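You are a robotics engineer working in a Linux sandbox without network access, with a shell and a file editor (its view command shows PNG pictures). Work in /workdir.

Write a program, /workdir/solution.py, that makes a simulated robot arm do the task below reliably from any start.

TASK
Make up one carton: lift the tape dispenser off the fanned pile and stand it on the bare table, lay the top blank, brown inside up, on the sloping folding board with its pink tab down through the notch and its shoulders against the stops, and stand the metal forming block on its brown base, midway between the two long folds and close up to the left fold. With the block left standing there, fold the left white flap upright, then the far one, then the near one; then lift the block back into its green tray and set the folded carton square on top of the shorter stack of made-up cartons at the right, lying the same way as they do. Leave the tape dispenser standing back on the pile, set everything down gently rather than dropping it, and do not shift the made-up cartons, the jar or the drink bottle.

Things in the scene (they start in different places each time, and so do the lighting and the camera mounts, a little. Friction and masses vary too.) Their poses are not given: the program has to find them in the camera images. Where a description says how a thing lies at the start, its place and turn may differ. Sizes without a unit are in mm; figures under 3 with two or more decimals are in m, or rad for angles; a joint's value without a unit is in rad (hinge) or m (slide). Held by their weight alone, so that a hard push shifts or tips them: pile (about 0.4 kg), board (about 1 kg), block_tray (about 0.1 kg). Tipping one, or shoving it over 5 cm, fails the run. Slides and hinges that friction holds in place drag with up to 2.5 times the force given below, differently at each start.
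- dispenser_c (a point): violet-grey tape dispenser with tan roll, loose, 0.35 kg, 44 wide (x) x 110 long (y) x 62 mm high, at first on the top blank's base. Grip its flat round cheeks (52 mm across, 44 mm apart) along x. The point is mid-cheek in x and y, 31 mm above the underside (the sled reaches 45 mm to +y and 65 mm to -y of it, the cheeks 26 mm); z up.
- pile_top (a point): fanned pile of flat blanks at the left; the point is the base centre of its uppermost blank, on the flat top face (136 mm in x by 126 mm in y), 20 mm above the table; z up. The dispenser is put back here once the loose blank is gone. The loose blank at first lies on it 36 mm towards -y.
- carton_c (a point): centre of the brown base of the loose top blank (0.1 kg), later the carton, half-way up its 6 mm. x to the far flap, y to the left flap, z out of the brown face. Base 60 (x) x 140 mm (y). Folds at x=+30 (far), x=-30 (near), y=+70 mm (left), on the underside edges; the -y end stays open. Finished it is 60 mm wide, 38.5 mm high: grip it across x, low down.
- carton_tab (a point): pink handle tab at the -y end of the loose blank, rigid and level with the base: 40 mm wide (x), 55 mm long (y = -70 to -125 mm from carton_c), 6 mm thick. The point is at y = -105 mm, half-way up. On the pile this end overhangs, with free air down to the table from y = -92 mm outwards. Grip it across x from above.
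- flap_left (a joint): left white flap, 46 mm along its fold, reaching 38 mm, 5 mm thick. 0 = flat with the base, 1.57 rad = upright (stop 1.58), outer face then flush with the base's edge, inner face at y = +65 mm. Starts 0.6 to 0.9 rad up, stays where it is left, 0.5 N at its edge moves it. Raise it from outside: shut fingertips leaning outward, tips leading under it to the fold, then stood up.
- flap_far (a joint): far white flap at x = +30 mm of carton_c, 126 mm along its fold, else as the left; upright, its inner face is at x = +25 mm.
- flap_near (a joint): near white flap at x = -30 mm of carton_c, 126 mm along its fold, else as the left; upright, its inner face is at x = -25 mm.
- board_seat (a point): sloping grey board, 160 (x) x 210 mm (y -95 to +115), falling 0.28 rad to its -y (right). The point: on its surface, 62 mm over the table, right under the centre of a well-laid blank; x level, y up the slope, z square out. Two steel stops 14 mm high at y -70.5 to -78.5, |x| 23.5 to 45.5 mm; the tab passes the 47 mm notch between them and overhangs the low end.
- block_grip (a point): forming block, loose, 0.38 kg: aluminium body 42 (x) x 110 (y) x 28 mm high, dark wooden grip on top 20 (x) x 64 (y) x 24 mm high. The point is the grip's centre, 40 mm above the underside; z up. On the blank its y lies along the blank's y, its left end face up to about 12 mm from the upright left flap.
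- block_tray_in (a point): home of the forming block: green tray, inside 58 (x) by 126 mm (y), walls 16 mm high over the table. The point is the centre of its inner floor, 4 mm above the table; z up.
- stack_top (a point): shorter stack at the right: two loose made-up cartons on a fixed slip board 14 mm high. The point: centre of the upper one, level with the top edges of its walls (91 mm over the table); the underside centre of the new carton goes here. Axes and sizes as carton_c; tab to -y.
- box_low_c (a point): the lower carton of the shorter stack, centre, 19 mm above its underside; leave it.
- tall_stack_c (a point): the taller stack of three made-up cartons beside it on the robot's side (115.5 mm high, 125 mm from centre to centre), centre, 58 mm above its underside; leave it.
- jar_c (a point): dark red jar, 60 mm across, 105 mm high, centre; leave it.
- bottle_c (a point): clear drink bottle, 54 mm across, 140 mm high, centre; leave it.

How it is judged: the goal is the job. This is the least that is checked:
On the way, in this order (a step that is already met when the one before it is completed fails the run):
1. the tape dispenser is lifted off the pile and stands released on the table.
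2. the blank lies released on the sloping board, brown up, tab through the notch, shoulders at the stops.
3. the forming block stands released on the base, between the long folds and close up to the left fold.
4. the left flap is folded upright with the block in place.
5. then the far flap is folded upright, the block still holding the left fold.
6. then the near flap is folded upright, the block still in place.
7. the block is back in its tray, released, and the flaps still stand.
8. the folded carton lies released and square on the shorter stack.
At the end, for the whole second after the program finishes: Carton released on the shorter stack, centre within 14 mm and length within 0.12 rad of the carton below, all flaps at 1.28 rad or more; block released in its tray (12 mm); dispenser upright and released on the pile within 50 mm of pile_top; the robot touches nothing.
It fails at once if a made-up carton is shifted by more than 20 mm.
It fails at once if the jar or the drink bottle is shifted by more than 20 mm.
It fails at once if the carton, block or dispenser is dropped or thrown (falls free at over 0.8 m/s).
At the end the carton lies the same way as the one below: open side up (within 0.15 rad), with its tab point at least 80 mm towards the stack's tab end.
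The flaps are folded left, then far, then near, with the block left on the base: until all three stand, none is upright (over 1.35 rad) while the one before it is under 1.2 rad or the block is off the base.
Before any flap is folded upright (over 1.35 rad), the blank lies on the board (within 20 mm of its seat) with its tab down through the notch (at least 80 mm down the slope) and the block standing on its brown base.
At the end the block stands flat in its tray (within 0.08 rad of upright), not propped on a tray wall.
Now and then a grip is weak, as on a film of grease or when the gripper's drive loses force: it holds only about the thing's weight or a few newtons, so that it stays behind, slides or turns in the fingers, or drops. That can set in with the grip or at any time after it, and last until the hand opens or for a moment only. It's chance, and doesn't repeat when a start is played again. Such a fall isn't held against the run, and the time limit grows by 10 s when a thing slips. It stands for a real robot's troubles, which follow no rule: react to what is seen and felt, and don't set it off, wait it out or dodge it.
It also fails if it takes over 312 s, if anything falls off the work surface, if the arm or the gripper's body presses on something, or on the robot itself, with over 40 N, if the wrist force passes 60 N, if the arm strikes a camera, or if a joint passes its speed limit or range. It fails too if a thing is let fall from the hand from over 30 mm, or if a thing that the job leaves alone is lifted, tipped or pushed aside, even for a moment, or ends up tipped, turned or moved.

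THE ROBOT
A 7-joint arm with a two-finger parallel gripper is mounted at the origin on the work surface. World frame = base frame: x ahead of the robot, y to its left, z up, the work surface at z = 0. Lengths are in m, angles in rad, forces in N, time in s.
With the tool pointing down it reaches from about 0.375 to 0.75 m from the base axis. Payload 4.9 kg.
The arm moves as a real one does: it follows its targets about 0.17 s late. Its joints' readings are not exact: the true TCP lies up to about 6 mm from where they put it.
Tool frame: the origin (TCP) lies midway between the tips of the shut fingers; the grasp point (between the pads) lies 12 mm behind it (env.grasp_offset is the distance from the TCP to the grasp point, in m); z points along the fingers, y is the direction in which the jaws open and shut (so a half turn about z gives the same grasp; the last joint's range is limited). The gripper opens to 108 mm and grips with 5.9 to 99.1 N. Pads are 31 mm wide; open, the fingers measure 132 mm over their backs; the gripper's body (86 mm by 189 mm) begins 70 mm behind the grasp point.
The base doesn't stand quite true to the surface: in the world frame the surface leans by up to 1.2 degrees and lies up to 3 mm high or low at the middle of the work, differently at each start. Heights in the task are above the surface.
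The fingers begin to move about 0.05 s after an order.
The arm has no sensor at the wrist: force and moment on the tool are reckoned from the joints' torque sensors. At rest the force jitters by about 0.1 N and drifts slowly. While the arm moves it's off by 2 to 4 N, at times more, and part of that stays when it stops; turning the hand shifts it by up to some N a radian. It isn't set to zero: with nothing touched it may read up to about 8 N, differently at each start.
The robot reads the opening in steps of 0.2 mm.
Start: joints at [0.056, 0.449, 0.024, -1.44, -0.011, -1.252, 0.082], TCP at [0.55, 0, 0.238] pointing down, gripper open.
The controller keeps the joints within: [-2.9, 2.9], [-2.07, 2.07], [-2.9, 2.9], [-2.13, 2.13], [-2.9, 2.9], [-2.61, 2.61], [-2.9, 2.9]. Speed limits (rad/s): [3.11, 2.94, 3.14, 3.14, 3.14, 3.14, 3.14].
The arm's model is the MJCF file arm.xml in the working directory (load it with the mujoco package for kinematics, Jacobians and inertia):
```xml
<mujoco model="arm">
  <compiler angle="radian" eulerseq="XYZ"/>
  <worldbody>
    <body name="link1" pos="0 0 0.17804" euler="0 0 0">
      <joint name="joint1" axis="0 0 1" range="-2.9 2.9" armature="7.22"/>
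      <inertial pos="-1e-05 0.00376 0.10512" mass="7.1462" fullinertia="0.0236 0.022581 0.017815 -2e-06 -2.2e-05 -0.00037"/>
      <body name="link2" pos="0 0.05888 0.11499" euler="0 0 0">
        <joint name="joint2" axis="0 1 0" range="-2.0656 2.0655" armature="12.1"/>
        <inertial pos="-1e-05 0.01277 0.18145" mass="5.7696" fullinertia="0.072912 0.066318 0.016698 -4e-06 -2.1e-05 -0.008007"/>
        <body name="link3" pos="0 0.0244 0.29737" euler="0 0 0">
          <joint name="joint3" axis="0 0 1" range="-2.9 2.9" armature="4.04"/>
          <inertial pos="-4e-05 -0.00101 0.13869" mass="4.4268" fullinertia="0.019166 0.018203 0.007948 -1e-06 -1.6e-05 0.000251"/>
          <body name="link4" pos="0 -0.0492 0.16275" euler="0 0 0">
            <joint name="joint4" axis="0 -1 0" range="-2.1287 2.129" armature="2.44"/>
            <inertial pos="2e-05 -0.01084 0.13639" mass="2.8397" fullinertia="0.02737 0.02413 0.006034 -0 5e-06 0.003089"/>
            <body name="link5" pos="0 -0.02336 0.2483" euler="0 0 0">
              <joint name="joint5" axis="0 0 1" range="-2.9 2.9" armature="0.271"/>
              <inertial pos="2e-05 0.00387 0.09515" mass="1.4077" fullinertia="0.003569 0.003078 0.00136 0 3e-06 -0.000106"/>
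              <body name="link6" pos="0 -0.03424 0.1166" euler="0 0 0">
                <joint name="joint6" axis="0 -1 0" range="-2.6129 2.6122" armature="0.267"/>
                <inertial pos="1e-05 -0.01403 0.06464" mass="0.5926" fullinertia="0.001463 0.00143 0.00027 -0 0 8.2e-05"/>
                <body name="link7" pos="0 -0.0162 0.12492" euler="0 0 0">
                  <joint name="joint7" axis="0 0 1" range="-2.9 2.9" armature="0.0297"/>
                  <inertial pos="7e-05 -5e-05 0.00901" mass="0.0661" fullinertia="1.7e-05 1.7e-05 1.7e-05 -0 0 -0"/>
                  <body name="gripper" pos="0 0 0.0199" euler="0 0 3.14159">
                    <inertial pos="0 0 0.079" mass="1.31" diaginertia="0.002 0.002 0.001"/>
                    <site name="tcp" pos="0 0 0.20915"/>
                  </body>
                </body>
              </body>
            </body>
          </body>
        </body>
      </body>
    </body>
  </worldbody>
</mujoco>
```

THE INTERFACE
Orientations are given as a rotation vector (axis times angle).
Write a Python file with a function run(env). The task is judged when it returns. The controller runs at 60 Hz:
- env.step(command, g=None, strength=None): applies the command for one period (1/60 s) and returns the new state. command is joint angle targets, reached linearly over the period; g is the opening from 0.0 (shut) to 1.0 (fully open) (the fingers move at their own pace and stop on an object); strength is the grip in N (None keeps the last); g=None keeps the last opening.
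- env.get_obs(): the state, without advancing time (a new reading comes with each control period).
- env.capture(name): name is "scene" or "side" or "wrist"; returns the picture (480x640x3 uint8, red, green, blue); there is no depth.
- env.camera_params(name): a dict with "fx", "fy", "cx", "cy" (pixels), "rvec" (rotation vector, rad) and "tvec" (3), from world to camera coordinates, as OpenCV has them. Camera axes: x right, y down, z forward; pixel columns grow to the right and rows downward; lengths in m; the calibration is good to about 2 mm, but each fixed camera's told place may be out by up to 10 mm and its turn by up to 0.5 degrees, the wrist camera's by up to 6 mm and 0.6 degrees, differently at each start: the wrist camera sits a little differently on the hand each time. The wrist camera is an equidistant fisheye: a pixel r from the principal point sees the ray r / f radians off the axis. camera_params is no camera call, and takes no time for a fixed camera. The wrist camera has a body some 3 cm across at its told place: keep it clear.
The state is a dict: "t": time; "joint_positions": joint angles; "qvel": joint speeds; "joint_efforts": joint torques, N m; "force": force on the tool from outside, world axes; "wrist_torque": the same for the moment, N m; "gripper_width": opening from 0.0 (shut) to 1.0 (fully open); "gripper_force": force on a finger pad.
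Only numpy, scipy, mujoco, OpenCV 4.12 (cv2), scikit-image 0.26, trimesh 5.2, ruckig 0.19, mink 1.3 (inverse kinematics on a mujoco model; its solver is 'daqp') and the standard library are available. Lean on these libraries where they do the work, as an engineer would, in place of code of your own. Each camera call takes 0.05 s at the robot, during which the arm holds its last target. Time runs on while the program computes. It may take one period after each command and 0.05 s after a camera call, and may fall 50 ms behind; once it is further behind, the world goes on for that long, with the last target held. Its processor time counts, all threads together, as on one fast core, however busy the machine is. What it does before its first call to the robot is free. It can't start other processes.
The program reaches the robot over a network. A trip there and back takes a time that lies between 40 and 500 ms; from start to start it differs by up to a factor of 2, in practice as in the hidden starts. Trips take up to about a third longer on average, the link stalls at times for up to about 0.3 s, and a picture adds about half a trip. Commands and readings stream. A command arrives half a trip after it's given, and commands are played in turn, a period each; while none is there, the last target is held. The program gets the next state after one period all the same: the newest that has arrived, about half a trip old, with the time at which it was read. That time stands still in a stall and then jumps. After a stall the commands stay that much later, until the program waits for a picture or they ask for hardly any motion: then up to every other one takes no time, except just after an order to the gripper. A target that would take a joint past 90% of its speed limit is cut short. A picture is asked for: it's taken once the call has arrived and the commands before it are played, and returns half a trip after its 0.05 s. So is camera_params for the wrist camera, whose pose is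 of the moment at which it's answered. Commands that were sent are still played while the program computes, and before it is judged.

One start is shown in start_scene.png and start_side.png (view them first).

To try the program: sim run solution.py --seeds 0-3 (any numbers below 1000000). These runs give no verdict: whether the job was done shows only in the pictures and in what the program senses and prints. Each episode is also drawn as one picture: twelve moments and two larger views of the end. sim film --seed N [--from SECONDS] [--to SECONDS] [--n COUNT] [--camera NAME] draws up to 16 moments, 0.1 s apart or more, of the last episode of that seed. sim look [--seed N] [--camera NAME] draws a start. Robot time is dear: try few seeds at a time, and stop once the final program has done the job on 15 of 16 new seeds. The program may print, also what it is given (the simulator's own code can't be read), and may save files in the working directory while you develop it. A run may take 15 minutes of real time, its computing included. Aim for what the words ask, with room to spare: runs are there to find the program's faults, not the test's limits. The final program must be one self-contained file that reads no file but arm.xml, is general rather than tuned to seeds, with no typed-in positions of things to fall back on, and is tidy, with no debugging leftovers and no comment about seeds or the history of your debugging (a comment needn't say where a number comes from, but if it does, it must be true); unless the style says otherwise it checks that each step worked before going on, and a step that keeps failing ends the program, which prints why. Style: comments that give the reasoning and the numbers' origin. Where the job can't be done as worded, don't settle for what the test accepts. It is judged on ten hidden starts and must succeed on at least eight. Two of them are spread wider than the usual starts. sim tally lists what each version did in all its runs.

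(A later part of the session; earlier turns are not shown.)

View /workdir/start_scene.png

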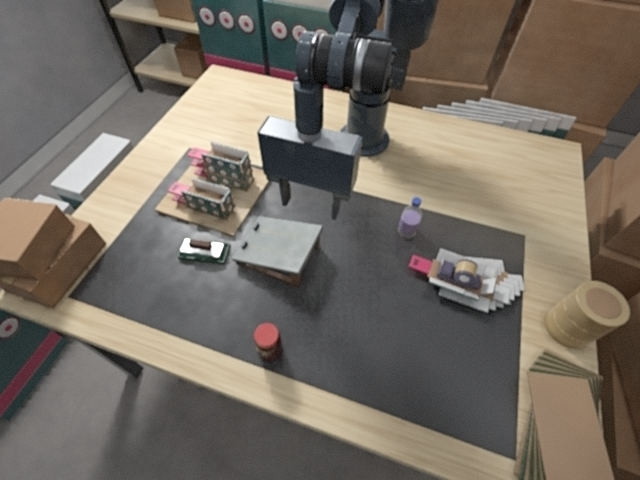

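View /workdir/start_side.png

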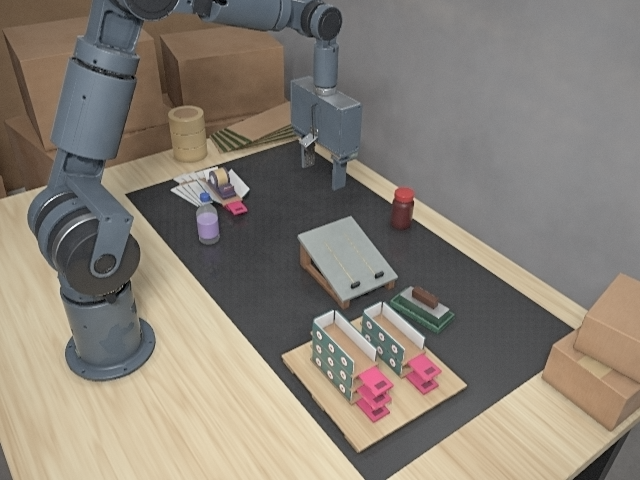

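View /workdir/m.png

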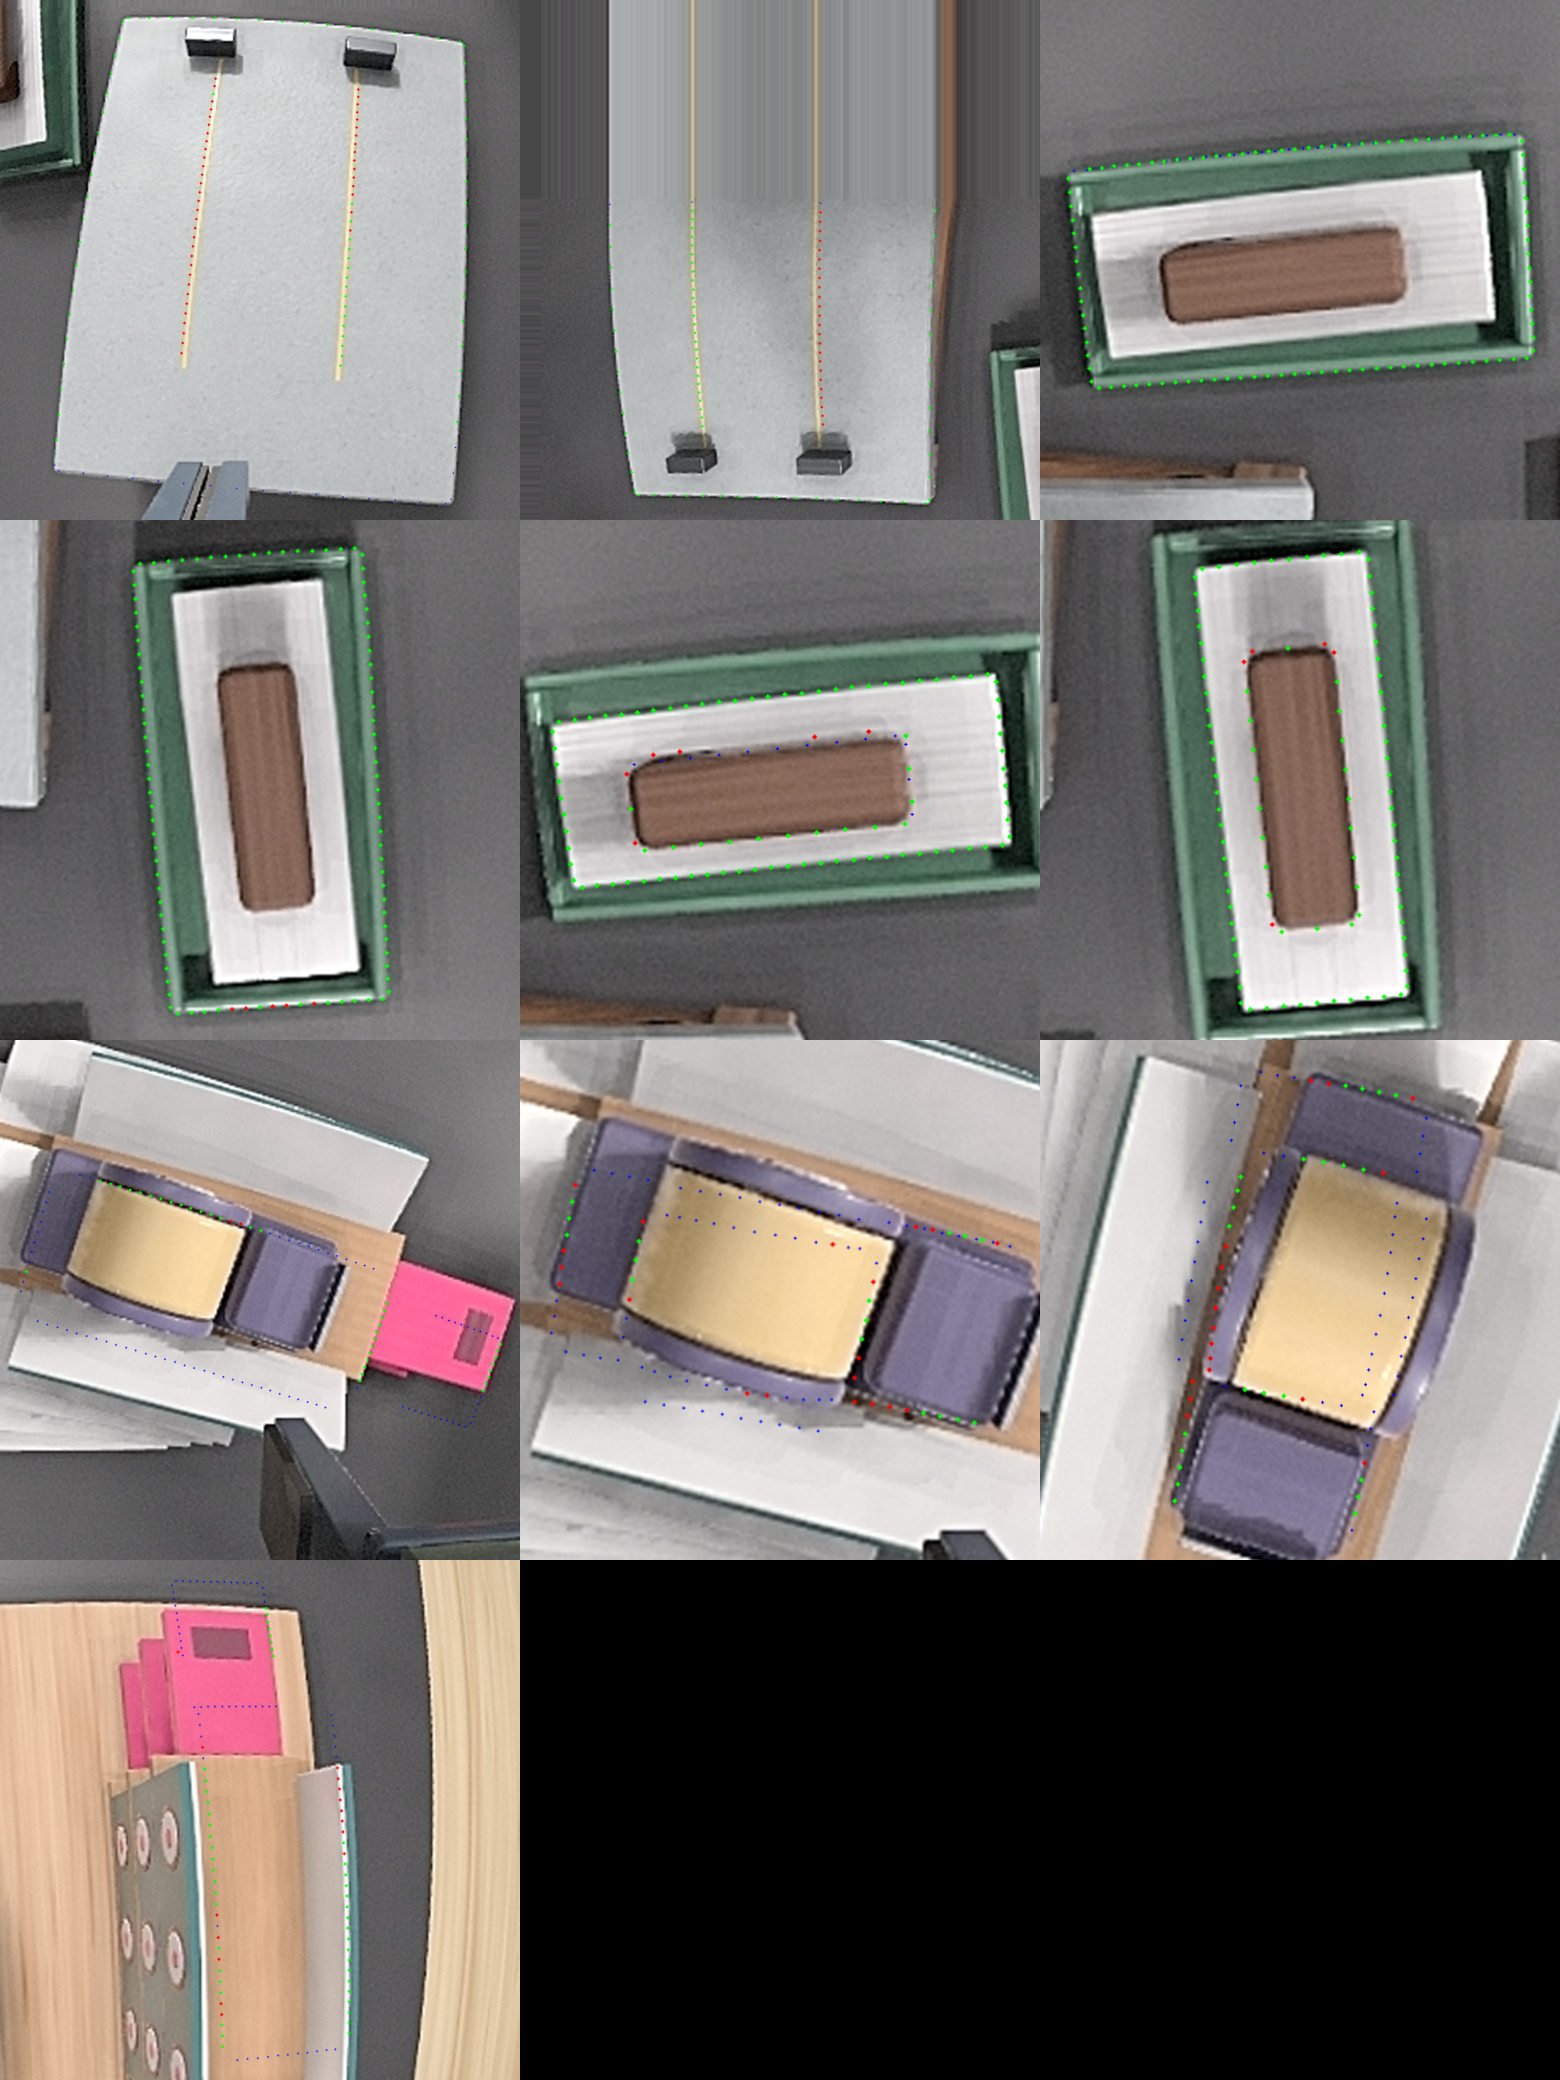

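```bash
cd /workdir; cat > dev/c_arm.py <<'E'
# -------------------------------------------------------------------- motion

DOWN = turn(x=np.pi)                # tool pointing down, camera to +x, jaws along y
ACROSS = turn(z=np.pi / 2) @ DOWN   # tool pointing down, camera to +y, jaws along x
FAST, CARRY, SLOW = 350, 250, 60    # mm/s


class Arm:
    """Straight-line moves of the tool, the gripper and the senses."""

    def __init__(self, env):
        self.env = env
        self.state = env.get_obs()
        self.target = np.array(self.state["joint_positions"])
        self.rig = Rig(self.target, env.camera_params("wrist"))
        model = self.rig.model
        self.solver = mink.Configuration(model)
        self.goal = mink.FrameTask("tcp", "site", position_cost=1.0, orientation_cost=0.4)
        # Holding joint 3 keeps the elbow up and gives each tool pose one arm posture,
        # so that the arm's errors are the same when it looks and when it works.
        self.elbow = mink.PostureTask(model, cost=[0, 0, 0.02, 0, 0, 0, 0])
        self.elbow.set_target(self.target)
        self.limits = [mink.ConfigurationLimit(model, min_distance_from_limits=0.04)]

    @property
    def pose(self):
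        return self.rig.tool(self.target)

    @property
    def opening(self):
        return self.state["gripper_width"] * OPENING

    def solve(self, pose, joints):
        """Joint targets for a tool pose, starting from nearby ones; None if out of reach."""
        self.solver.update(joints + self.rig.joint_errors)
        self.goal.set_target(mink.SE3.from_matrix(inv(self.rig.base) @ pose))
        for _ in range(12):
            step = mink.solve_ik(self.solver, [self.goal, self.elbow], 1.0, "daqp",
                                 damping=1e-5, limits=self.limits)
            self.solver.integrate_inplace(step, min(1.0, 0.4 / (np.abs(step).max() + 1e-9)))
            if np.linalg.norm(self.goal.compute_error(self.solver)) < 5e-5:
                return self.solver.q - self.rig.joint_errors
        return None

    def reaches(self, *poses):
        """Whether all of these poses are within the joints' ranges."""
        joints = self.elbow.target_q.copy()
        joints[0] = np.arctan2(poses[0][1, 3], poses[0][0, 3])
        joints[6] = np.clip(joints[0] - heading(poses[0]), -2.8, 2.8)
        for pose in poses:
            joints = self.solve(pose, joints)
            if joints is None:
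                return False
        return True

    def step(self, **gripper):
        self.state = self.env.step(self.target, **gripper)

    def move(self, *poses, speed=FAST, until=None):
        """Go through the poses in one sweep. Stops and returns True once `until()` holds."""
        # The path is measured in seconds at full speed: `speed` for the tool, 1.3 rad/s
        # for its turning at the fastest pace, and half their limit for the joints.
        turning = 1.3 * np.sqrt(speed / FAST)
        clock, path, here = [0.0], [self.target], self.pose
        for pose in poses:
            length, angle = np.linalg.norm(offset(here, pose).reshape(2, 3), axis=1)
            count = int(max(length / 20, angle / 0.1)) + 1
            for index in range(1, count + 1):
                joints = self.solve(blend(here, pose, index / count), path[-1])
                if joints is None:
                    raise Failure("a move leads out of the arm's reach")
                clock.append(clock[-1] + max(length / speed / count, angle / turning / count,
                                             np.abs(joints - path[-1]).max() / 1.5, 1e-4))
                path.append(joints)
            here = pose
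        spline = CubicSpline(clock, path)
        order, profile = ruckig.InputParameter(1), ruckig.Trajectory(1)
        order.target_position = [clock[-1]]
        order.max_velocity, order.max_acceleration, order.max_jerk = [1.0], [4.0], [30.0]
        ruckig.Ruckig(1).calculate(order, profile)
        for time in np.arange(PERIOD, profile.duration + PERIOD, PERIOD):
            self.target = spline(profile.at_time(min(time, profile.duration))[0][0])
            self.step()
            if until is not None and until():
                return True
        return False

    def settle(self):
        """Wait until the readings, however late they come, show the arm at its target."""
        for _ in range(90):
            self.step()
            if np.abs(self.state["joint_positions"] - self.target).max() < 5e-4:
                return

    def force(self, readings=8):
        """Force on the tool at rest, averaged against its jitter."""
        total = np.zeros(3)
        for _ in range(readings):
            self.step()
            total += self.state["force"]
        return total / readings

    def jaws(self, opening, strength=None, wait=True):
        """Order an opening (mm) and wait until the fingers have reached it or stopped."""
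        self.step(g=opening / OPENING, strength=strength)
        start = last = self.opening
        ordered = changed = self.state["t"]
        while wait and abs(self.opening - opening) > 1:
            self.step()
            if abs(self.opening - last) > 0.3:
                last, changed = self.opening, self.state["t"]
            # An order shows in the readings within a second, even over a slow link.
            under_way = abs(last - start) > 1 or self.state["t"] > ordered + 1.0
            if under_way and self.state["t"] > changed + 0.25:
                return

    def look(self):
        self.settle()
        image = self.env.capture("wrist")
        self.step()
        return View(image, np.array(self.state["joint_positions"]), self.opening)


E
cat dev/a_geom.py dev/b_vision.py dev/c_arm.py > dev/lib.py
cat dev/lib.py - > dev/p2.py <<'E'
import pickle
def run(env):
    np.set_printoptions(precision=3,suppress=True,linewidth=150)
    arm=Arm(env);rig=arm.rig;V=[]
    F=[(env.capture(n),env.camera_params(n)) for n in('scene','side')]
    arm.jaws(0,20,False)
    arm.move(shift(460,-10,400)@DOWN);V.append(arm.look())
    F+=[(env.capture(n),env.camera_params(n)) for n in('scene','side')]
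    b,tr,bl,st=make_board(),make_tray(),make_blank(),make_stack()
    b.pose=search(rig,V[0],b,np.eye(4));by=b.pose[1,3]
    tr.pose=search(rig,V[0],tr,np.eye(4))
    bl.pose=search(rig,V[0],bl,shift(z=20),lambda p:p[:,1]>by)
    st.pose=search(rig,V[0],st,shift(z=52.5),lambda p:p[:,1]<by)
    for t in (b,tr,bl,st):print(t.name,offset(np.eye(4),t.pose),arm.state['t'])
    def view(frame,yaw,dist=300,tl=(0,0),row=150):
        ray=rig.rays(np.array([[316.,row]]))[0];pt=apply(rig.mount,ray*dist*MM)
        T=shift(*frame[:3,3]/MM)@turn(*tl)@turn(z=yaw)@DOWN@shift(*-pt/MM)
        if not arm.reaches(T):print('unreach',T[:3,3]);return
        arm.move(T);V.append(arm.look());print(len(V)-1,arm.state['t'],T[:3,3],arm.target)
    h=np.pi/2;s=b.pose@SEAT@shift(y=10)
    view(s,-h,320);view(s,0,300,(0,.35),200);view(s,0,300,(-.3,0),200)
    arm.jaws(108,20,False)
    arm.move(shift(z=70)@arm.pose)
    view(st.pose@shift(0,-25,38),h,300);view(st.pose@shift(0,-25,38),0,300);view(tr.pose,0,350);view(tr.pose,h,330);view(s,h,290,(.28,0),210)
    view(bl.pose@shift(y=-20),h,320);view(bl.pose@shift(y=-20),0,320)
    pickle.dump((F,[(v.image,v.joints,v.opening) for v in V],[t.pose for t in (b,tr,bl,st)]),open('d/p2_%d.pkl'%int(F[0][1]['tvec'][0]*1e6),'wb'))
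E
sim run dev/p2.py --seeds 2-7; ls -tr d
```

```text
seed 2: ran (29.39 s, 0.35 s of it while the program computed)
  peaks (forces smoothed over 0.04 s; joint_speed as a share of its limit): {'wrist_N': 2.63, 'joint_speed': 0.48}
  printed:
    board [463.543 -48.351   0.      0.      0.     -0.052] 2.1
    tray [ 659.631 -225.307    0.      -0.      -0.      -2.985] 2.1
    blank [522.812 315.595  20.      0.      0.     -0.314] 2.1
    shorter stack [ 349.408 -390.493   52.5      0.       0.      -0.105] 2.1
    1 5.275 [0.489 0.032 0.196] [ 0.129  0.366  0.024 -1.697 -0.01  -1.079  1.727]
    2 7.6167 [ 0.471 -0.014  0.177] [ 0.029  0.605  0.024 -1.419  0.004 -1.467  0.051]
    3 9.5 [0.432 0.017 0.161] [ 0.338  0.351  0.024 -1.931 -0.346 -0.996  0.57 ]
    4 13.6417 [ 0.322 -0.486  0.201] [-0.933  0.545  0.024 -1.39  -0.014 -1.206 -2.479]
    5 16.05 [ 0.276 -0.39   0.201] [-0.891  0.336  0.024 -1.724 -0.009 -1.082 -0.864]
    6 18.575 [ 0.589 -0.2    0.161] [-0.278  0.66   0.024 -1.307 -0.016 -1.175 -0.252]
    7 21.075 [ 0.635 -0.296  0.141] [-0.391  0.852  0.024 -0.996 -0.019 -1.294 -1.94 ]
    8 23.25 [ 0.439 -0.09   0.151] [-0.344  0.412  0.024 -1.774  0.293 -1.065 -2.049]
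    9 25.6667 [0.491 0.226 0.151] [ 0.487  0.51   0.024 -1.604 -0.014 -1.027 -1.055]
    10 27.9917 [0.446 0.322 0.151] [ 0.681  0.527  0.024 -1.575 -0.014 -1.039  0.709]
seed 3: ran (30.29 s, 0.33 s of it while the program computed)
  peaks (forces smoothed over 0.04 s; joint_speed as a share of its limit): {'wrist_N': 2.02, 'joint_speed': 0.48}
  printed:
    board [488.543  43.351   0.      0.      0.      0.052] 2.3917
    tray [ 560.164 -136.864    0.       0.       0.      -0.105] 2.3917
    blank [474.71  269.877  20.      0.      0.     -0.052] 2.3917
    shorter stack [ 360.  -395.    52.5    0.     0.     0. ] 2.3917
    1 5.8417 [0.513 0.124 0.196] [ 0.295  0.439  0.024 -1.582 -0.011 -1.12   1.893]
    2 8.3167 [0.495 0.078 0.177] [ 0.176  0.663  0.024 -1.306  0.052 -1.516  0.186]
    3 10.35 [0.456 0.109 0.161] [ 0.494  0.45   0.024 -1.767 -0.305 -1.097  0.68 ]
    4 14.6333 [ 0.335 -0.491  0.201] [-0.92   0.569  0.024 -1.35  -0.014 -1.223 -2.466]
    5 17.1583 [ 0.289 -0.395  0.201] [-0.876  0.358  0.024 -1.691 -0.01  -1.093 -0.849]
    6 19.6917 [ 0.489 -0.112  0.161] [-0.163  0.427  0.024 -1.712 -0.012 -1.003 -0.134]
    7 22.1833 [ 0.535 -0.208  0.141] [-0.317  0.584  0.024 -1.507 -0.016 -1.051 -1.859]
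    8 24.2417 [0.463 0.002 0.151] [-0.144  0.404  0.024 -1.784  0.318 -1.012 -1.87 ]
    9 26.4083 [0.449 0.179 0.151] [ 0.444  0.404  0.024 -1.782 -0.012 -0.956 -1.098]
    10 28.8583 [0.403 0.275 0.151] [ 0.663  0.413  0.024 -1.768 -0.012 -0.961  0.692]
seed 4: stopped at 2.65 s: the program stopped with an error, or used up its computing time (2.65 s)
  peaks (forces smoothed over 0.04 s; joint_speed as a share of its limit): {'wrist_N': 1.71, 'joint_speed': 0.21}
  printed:
    Traceback (most recent call last):
      File "/workdir/dev/p2.py", line 613, in run
        for t in (b,tr,bl,st):print(t.name,offset(np.eye(4),t.pose),arm.state['t'])
                                           ~~~~~~^^^^^^^^^^^^^^^^^^
      File "/workdir/dev/p2.py", line 49, in offset
        seen = inv(frame) @ pose
               ~~~~~~~~~~~^~~~~~
    ValueError: matmul: Input operand 1 does not have enough dimensions (has 0, gufunc core with signature (n?,k),(k,m?)->(n?,m?) requires 1)
    board [438.888   4.928   0.      0.      0.     -0.157] 2.1583
    tray [ 659.959 -163.43     0.      -0.      -0.      -3.089] 2.1583
    blank [487.812 310.595  20.      0.      0.     -0.314] 2.1583
seed 5: ran (29.72 s, 0.45 s of it while the program computed)
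  peaks (forces smoothed over 0.04 s; joint_speed as a share of its limit): {'wrist_N': 1.88, 'joint_speed': 0.48}
  printed:
    board [593.543  93.351  -0.      0.      0.      0.052] 2.3417
    tray [ 630.369 -114.693    0.       0.       0.       0.157] 2.3417
    blank [439.079 428.892  20.      0.      0.     -0.157] 2.3417
    shorter stack [ 510.592 -325.493   52.5      0.       0.       0.105] 2.3417
    1 5.9 [0.618 0.174 0.196] [ 0.323  0.677  0.024 -1.174 -0.016 -1.291  1.917]
    2 8.2917 [0.6   0.128 0.177] [ 0.221  0.933  0.024 -0.78   0.063 -1.769  0.241]
    3 10.3083 [0.561 0.159 0.161] [ 0.486  0.67   0.024 -1.373 -0.291 -1.26   0.618]
    4 14.3 [ 0.488 -0.421  0.201] [-0.663  0.679  0.024 -1.154 -0.016 -1.309 -2.211]
    5 16.825 [ 0.442 -0.325  0.201] [-0.578  0.476  0.024 -1.506 -0.012 -1.16  -0.551]
    6 19.05 [ 0.56  -0.09   0.161] [-0.104  0.549  0.024 -1.506 -0.014 -1.087 -0.077]
    7 21.4083 [ 0.605 -0.186  0.141] [-0.248  0.7    0.024 -1.291 -0.017 -1.151 -1.793]
    8 23.4583 [0.568 0.052 0.151] [-0.031  0.579  0.024 -1.483  0.3   -1.101 -1.721]
    9 25.95 [0.411 0.338 0.151] [ 0.747  0.494  0.024 -1.632 -0.014 -1.016 -0.795]
    10 28.3083 [0.365 0.434 0.151] [ 0.926  0.56   0.024 -1.517 -0.015 -1.065  0.954]
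seed 6: ran (29.47 s, 0.49 s of it while the program computed)
  peaks (forces smoothed over 0.04 s; joint_speed as a share of its limit): {'wrist_N': 2.62, 'joint_speed': 0.48}
  printed:
    board [543.888 -54.928  -0.      0.      0.      0.157] 2.4
    tray [ 684.836 -153.136    0.       0.       0.       3.037] 2.4
    blank [564.71  249.877  20.      0.      0.     -0.052] 2.4
    shorter stack [ 365.29  -420.123   52.5      0.       0.       0.052] 2.4
    1 5.6833 [0.568 0.025 0.196] [ 0.099  0.519  0.024 -1.451 -0.013 -1.171  1.696]
    2 7.9833 [ 0.55  -0.02   0.177] [ 0.017  0.772  0.024 -1.108 -0.004 -1.611  0.038]
    3 9.8083 [0.511 0.011 0.161] [ 0.275  0.485  0.024 -1.711 -0.343 -1.062  0.483]
    4 13.9083 [ 0.341 -0.516  0.201] [-0.936  0.621  0.024 -1.258 -0.015 -1.262 -2.482]
    5 16.4917 [ 0.296 -0.42   0.201] [-0.897  0.406  0.024 -1.618 -0.011 -1.118 -0.87 ]
    6 19.1917 [ 0.614 -0.128  0.161] [-0.156  0.671  0.024 -1.287 -0.016 -1.184 -0.131]
    7 21.6583 [ 0.66  -0.224  0.141] [-0.281  0.843  0.024 -1.013 -0.019 -1.285 -1.83 ]
    8 23.525 [ 0.517 -0.097  0.151] [-0.308  0.548  0.024 -1.543  0.281 -1.148 -1.985]
    9 25.6583 [0.539 0.159 0.151] [ 0.342  0.549  0.024 -1.536 -0.015 -1.056 -1.201]
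    10 28.1 [0.493 0.255 0.151] [ 0.533  0.537  0.024 -1.558 -0.014 -1.047  0.561]
seed 7: ran (29.62 s, 0.33 s of it while the program computed)
  peaks (forces smoothed over 0.04 s; joint_speed as a share of its limit): {'wrist_N': 2.63, 'joint_speed': 0.48}
  printed:
    board [558.543  58.351   0.      0.      0.      0.052] 2.3583
    tray [ 590.041 -136.57     0.       0.       0.       0.052] 2.3583
    blank [559.079 358.892  20.      0.      0.     -0.157] 2.3583
    shorter stack [ 370.29  -385.123   52.5      0.       0.       0.052] 2.3583
    1 5.6417 [0.583 0.139 0.196] [ 0.286  0.584  0.024 -1.34  -0.014 -1.217  1.882]
    2 8.0333 [0.565 0.093 0.177] [ 0.181  0.824  0.024 -1.     0.051 -1.661  0.197]
    3 9.9583 [0.526 0.124 0.161] [ 0.46   0.579  0.024 -1.541 -0.302 -1.18   0.619]
    4 14.3333 [ 0.346 -0.481  0.201] [-0.894  0.566  0.024 -1.355 -0.014 -1.221 -2.44 ]
    5 16.8167 [ 0.301 -0.385  0.201] [-0.845  0.357  0.024 -1.693 -0.01  -1.092 -0.817]
    6 19.2417 [ 0.519 -0.111  0.161] [-0.153  0.481  0.024 -1.622 -0.013 -1.039 -0.125]
    7 21.6167 [ 0.565 -0.207  0.141] [-0.301  0.637  0.024 -1.409 -0.016 -1.096 -1.844]
    8 23.5917 [0.533 0.017 0.151] [-0.098  0.523  0.024 -1.584  0.304 -1.078 -1.798]
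    9 25.85 [0.531 0.268 0.151] [ 0.52   0.614  0.024 -1.421 -0.016 -1.107 -1.024]
    10 28.2083 [0.485 0.364 0.151] [ 0.695  0.637  0.024 -1.378 -0.016 -1.126  0.722]
seed 2 drawn, picture: /workdir/pics/film_9_2.png
seed 3 drawn, picture: /workdir/pics/film_9_3.png
seed 4 drawn, picture: /workdir/pics/film_9_4.png
seed 5 drawn, picture: /workdir/pics/film_9_5.png
seed 6 drawn, picture: /workdir/pics/film_9_6.png
seed 7 drawn, picture: /workdir/pics/film_9_7.png
6 run
closed.png
p1_147702.pkl
p1_176361.pkl
fit_147702.pkl
fit_176361.pkl
p2_191175.pkl
p2_194851.pkl
p2_207110.pkl
p2_158345.pkl
p2_177903.pkl
```

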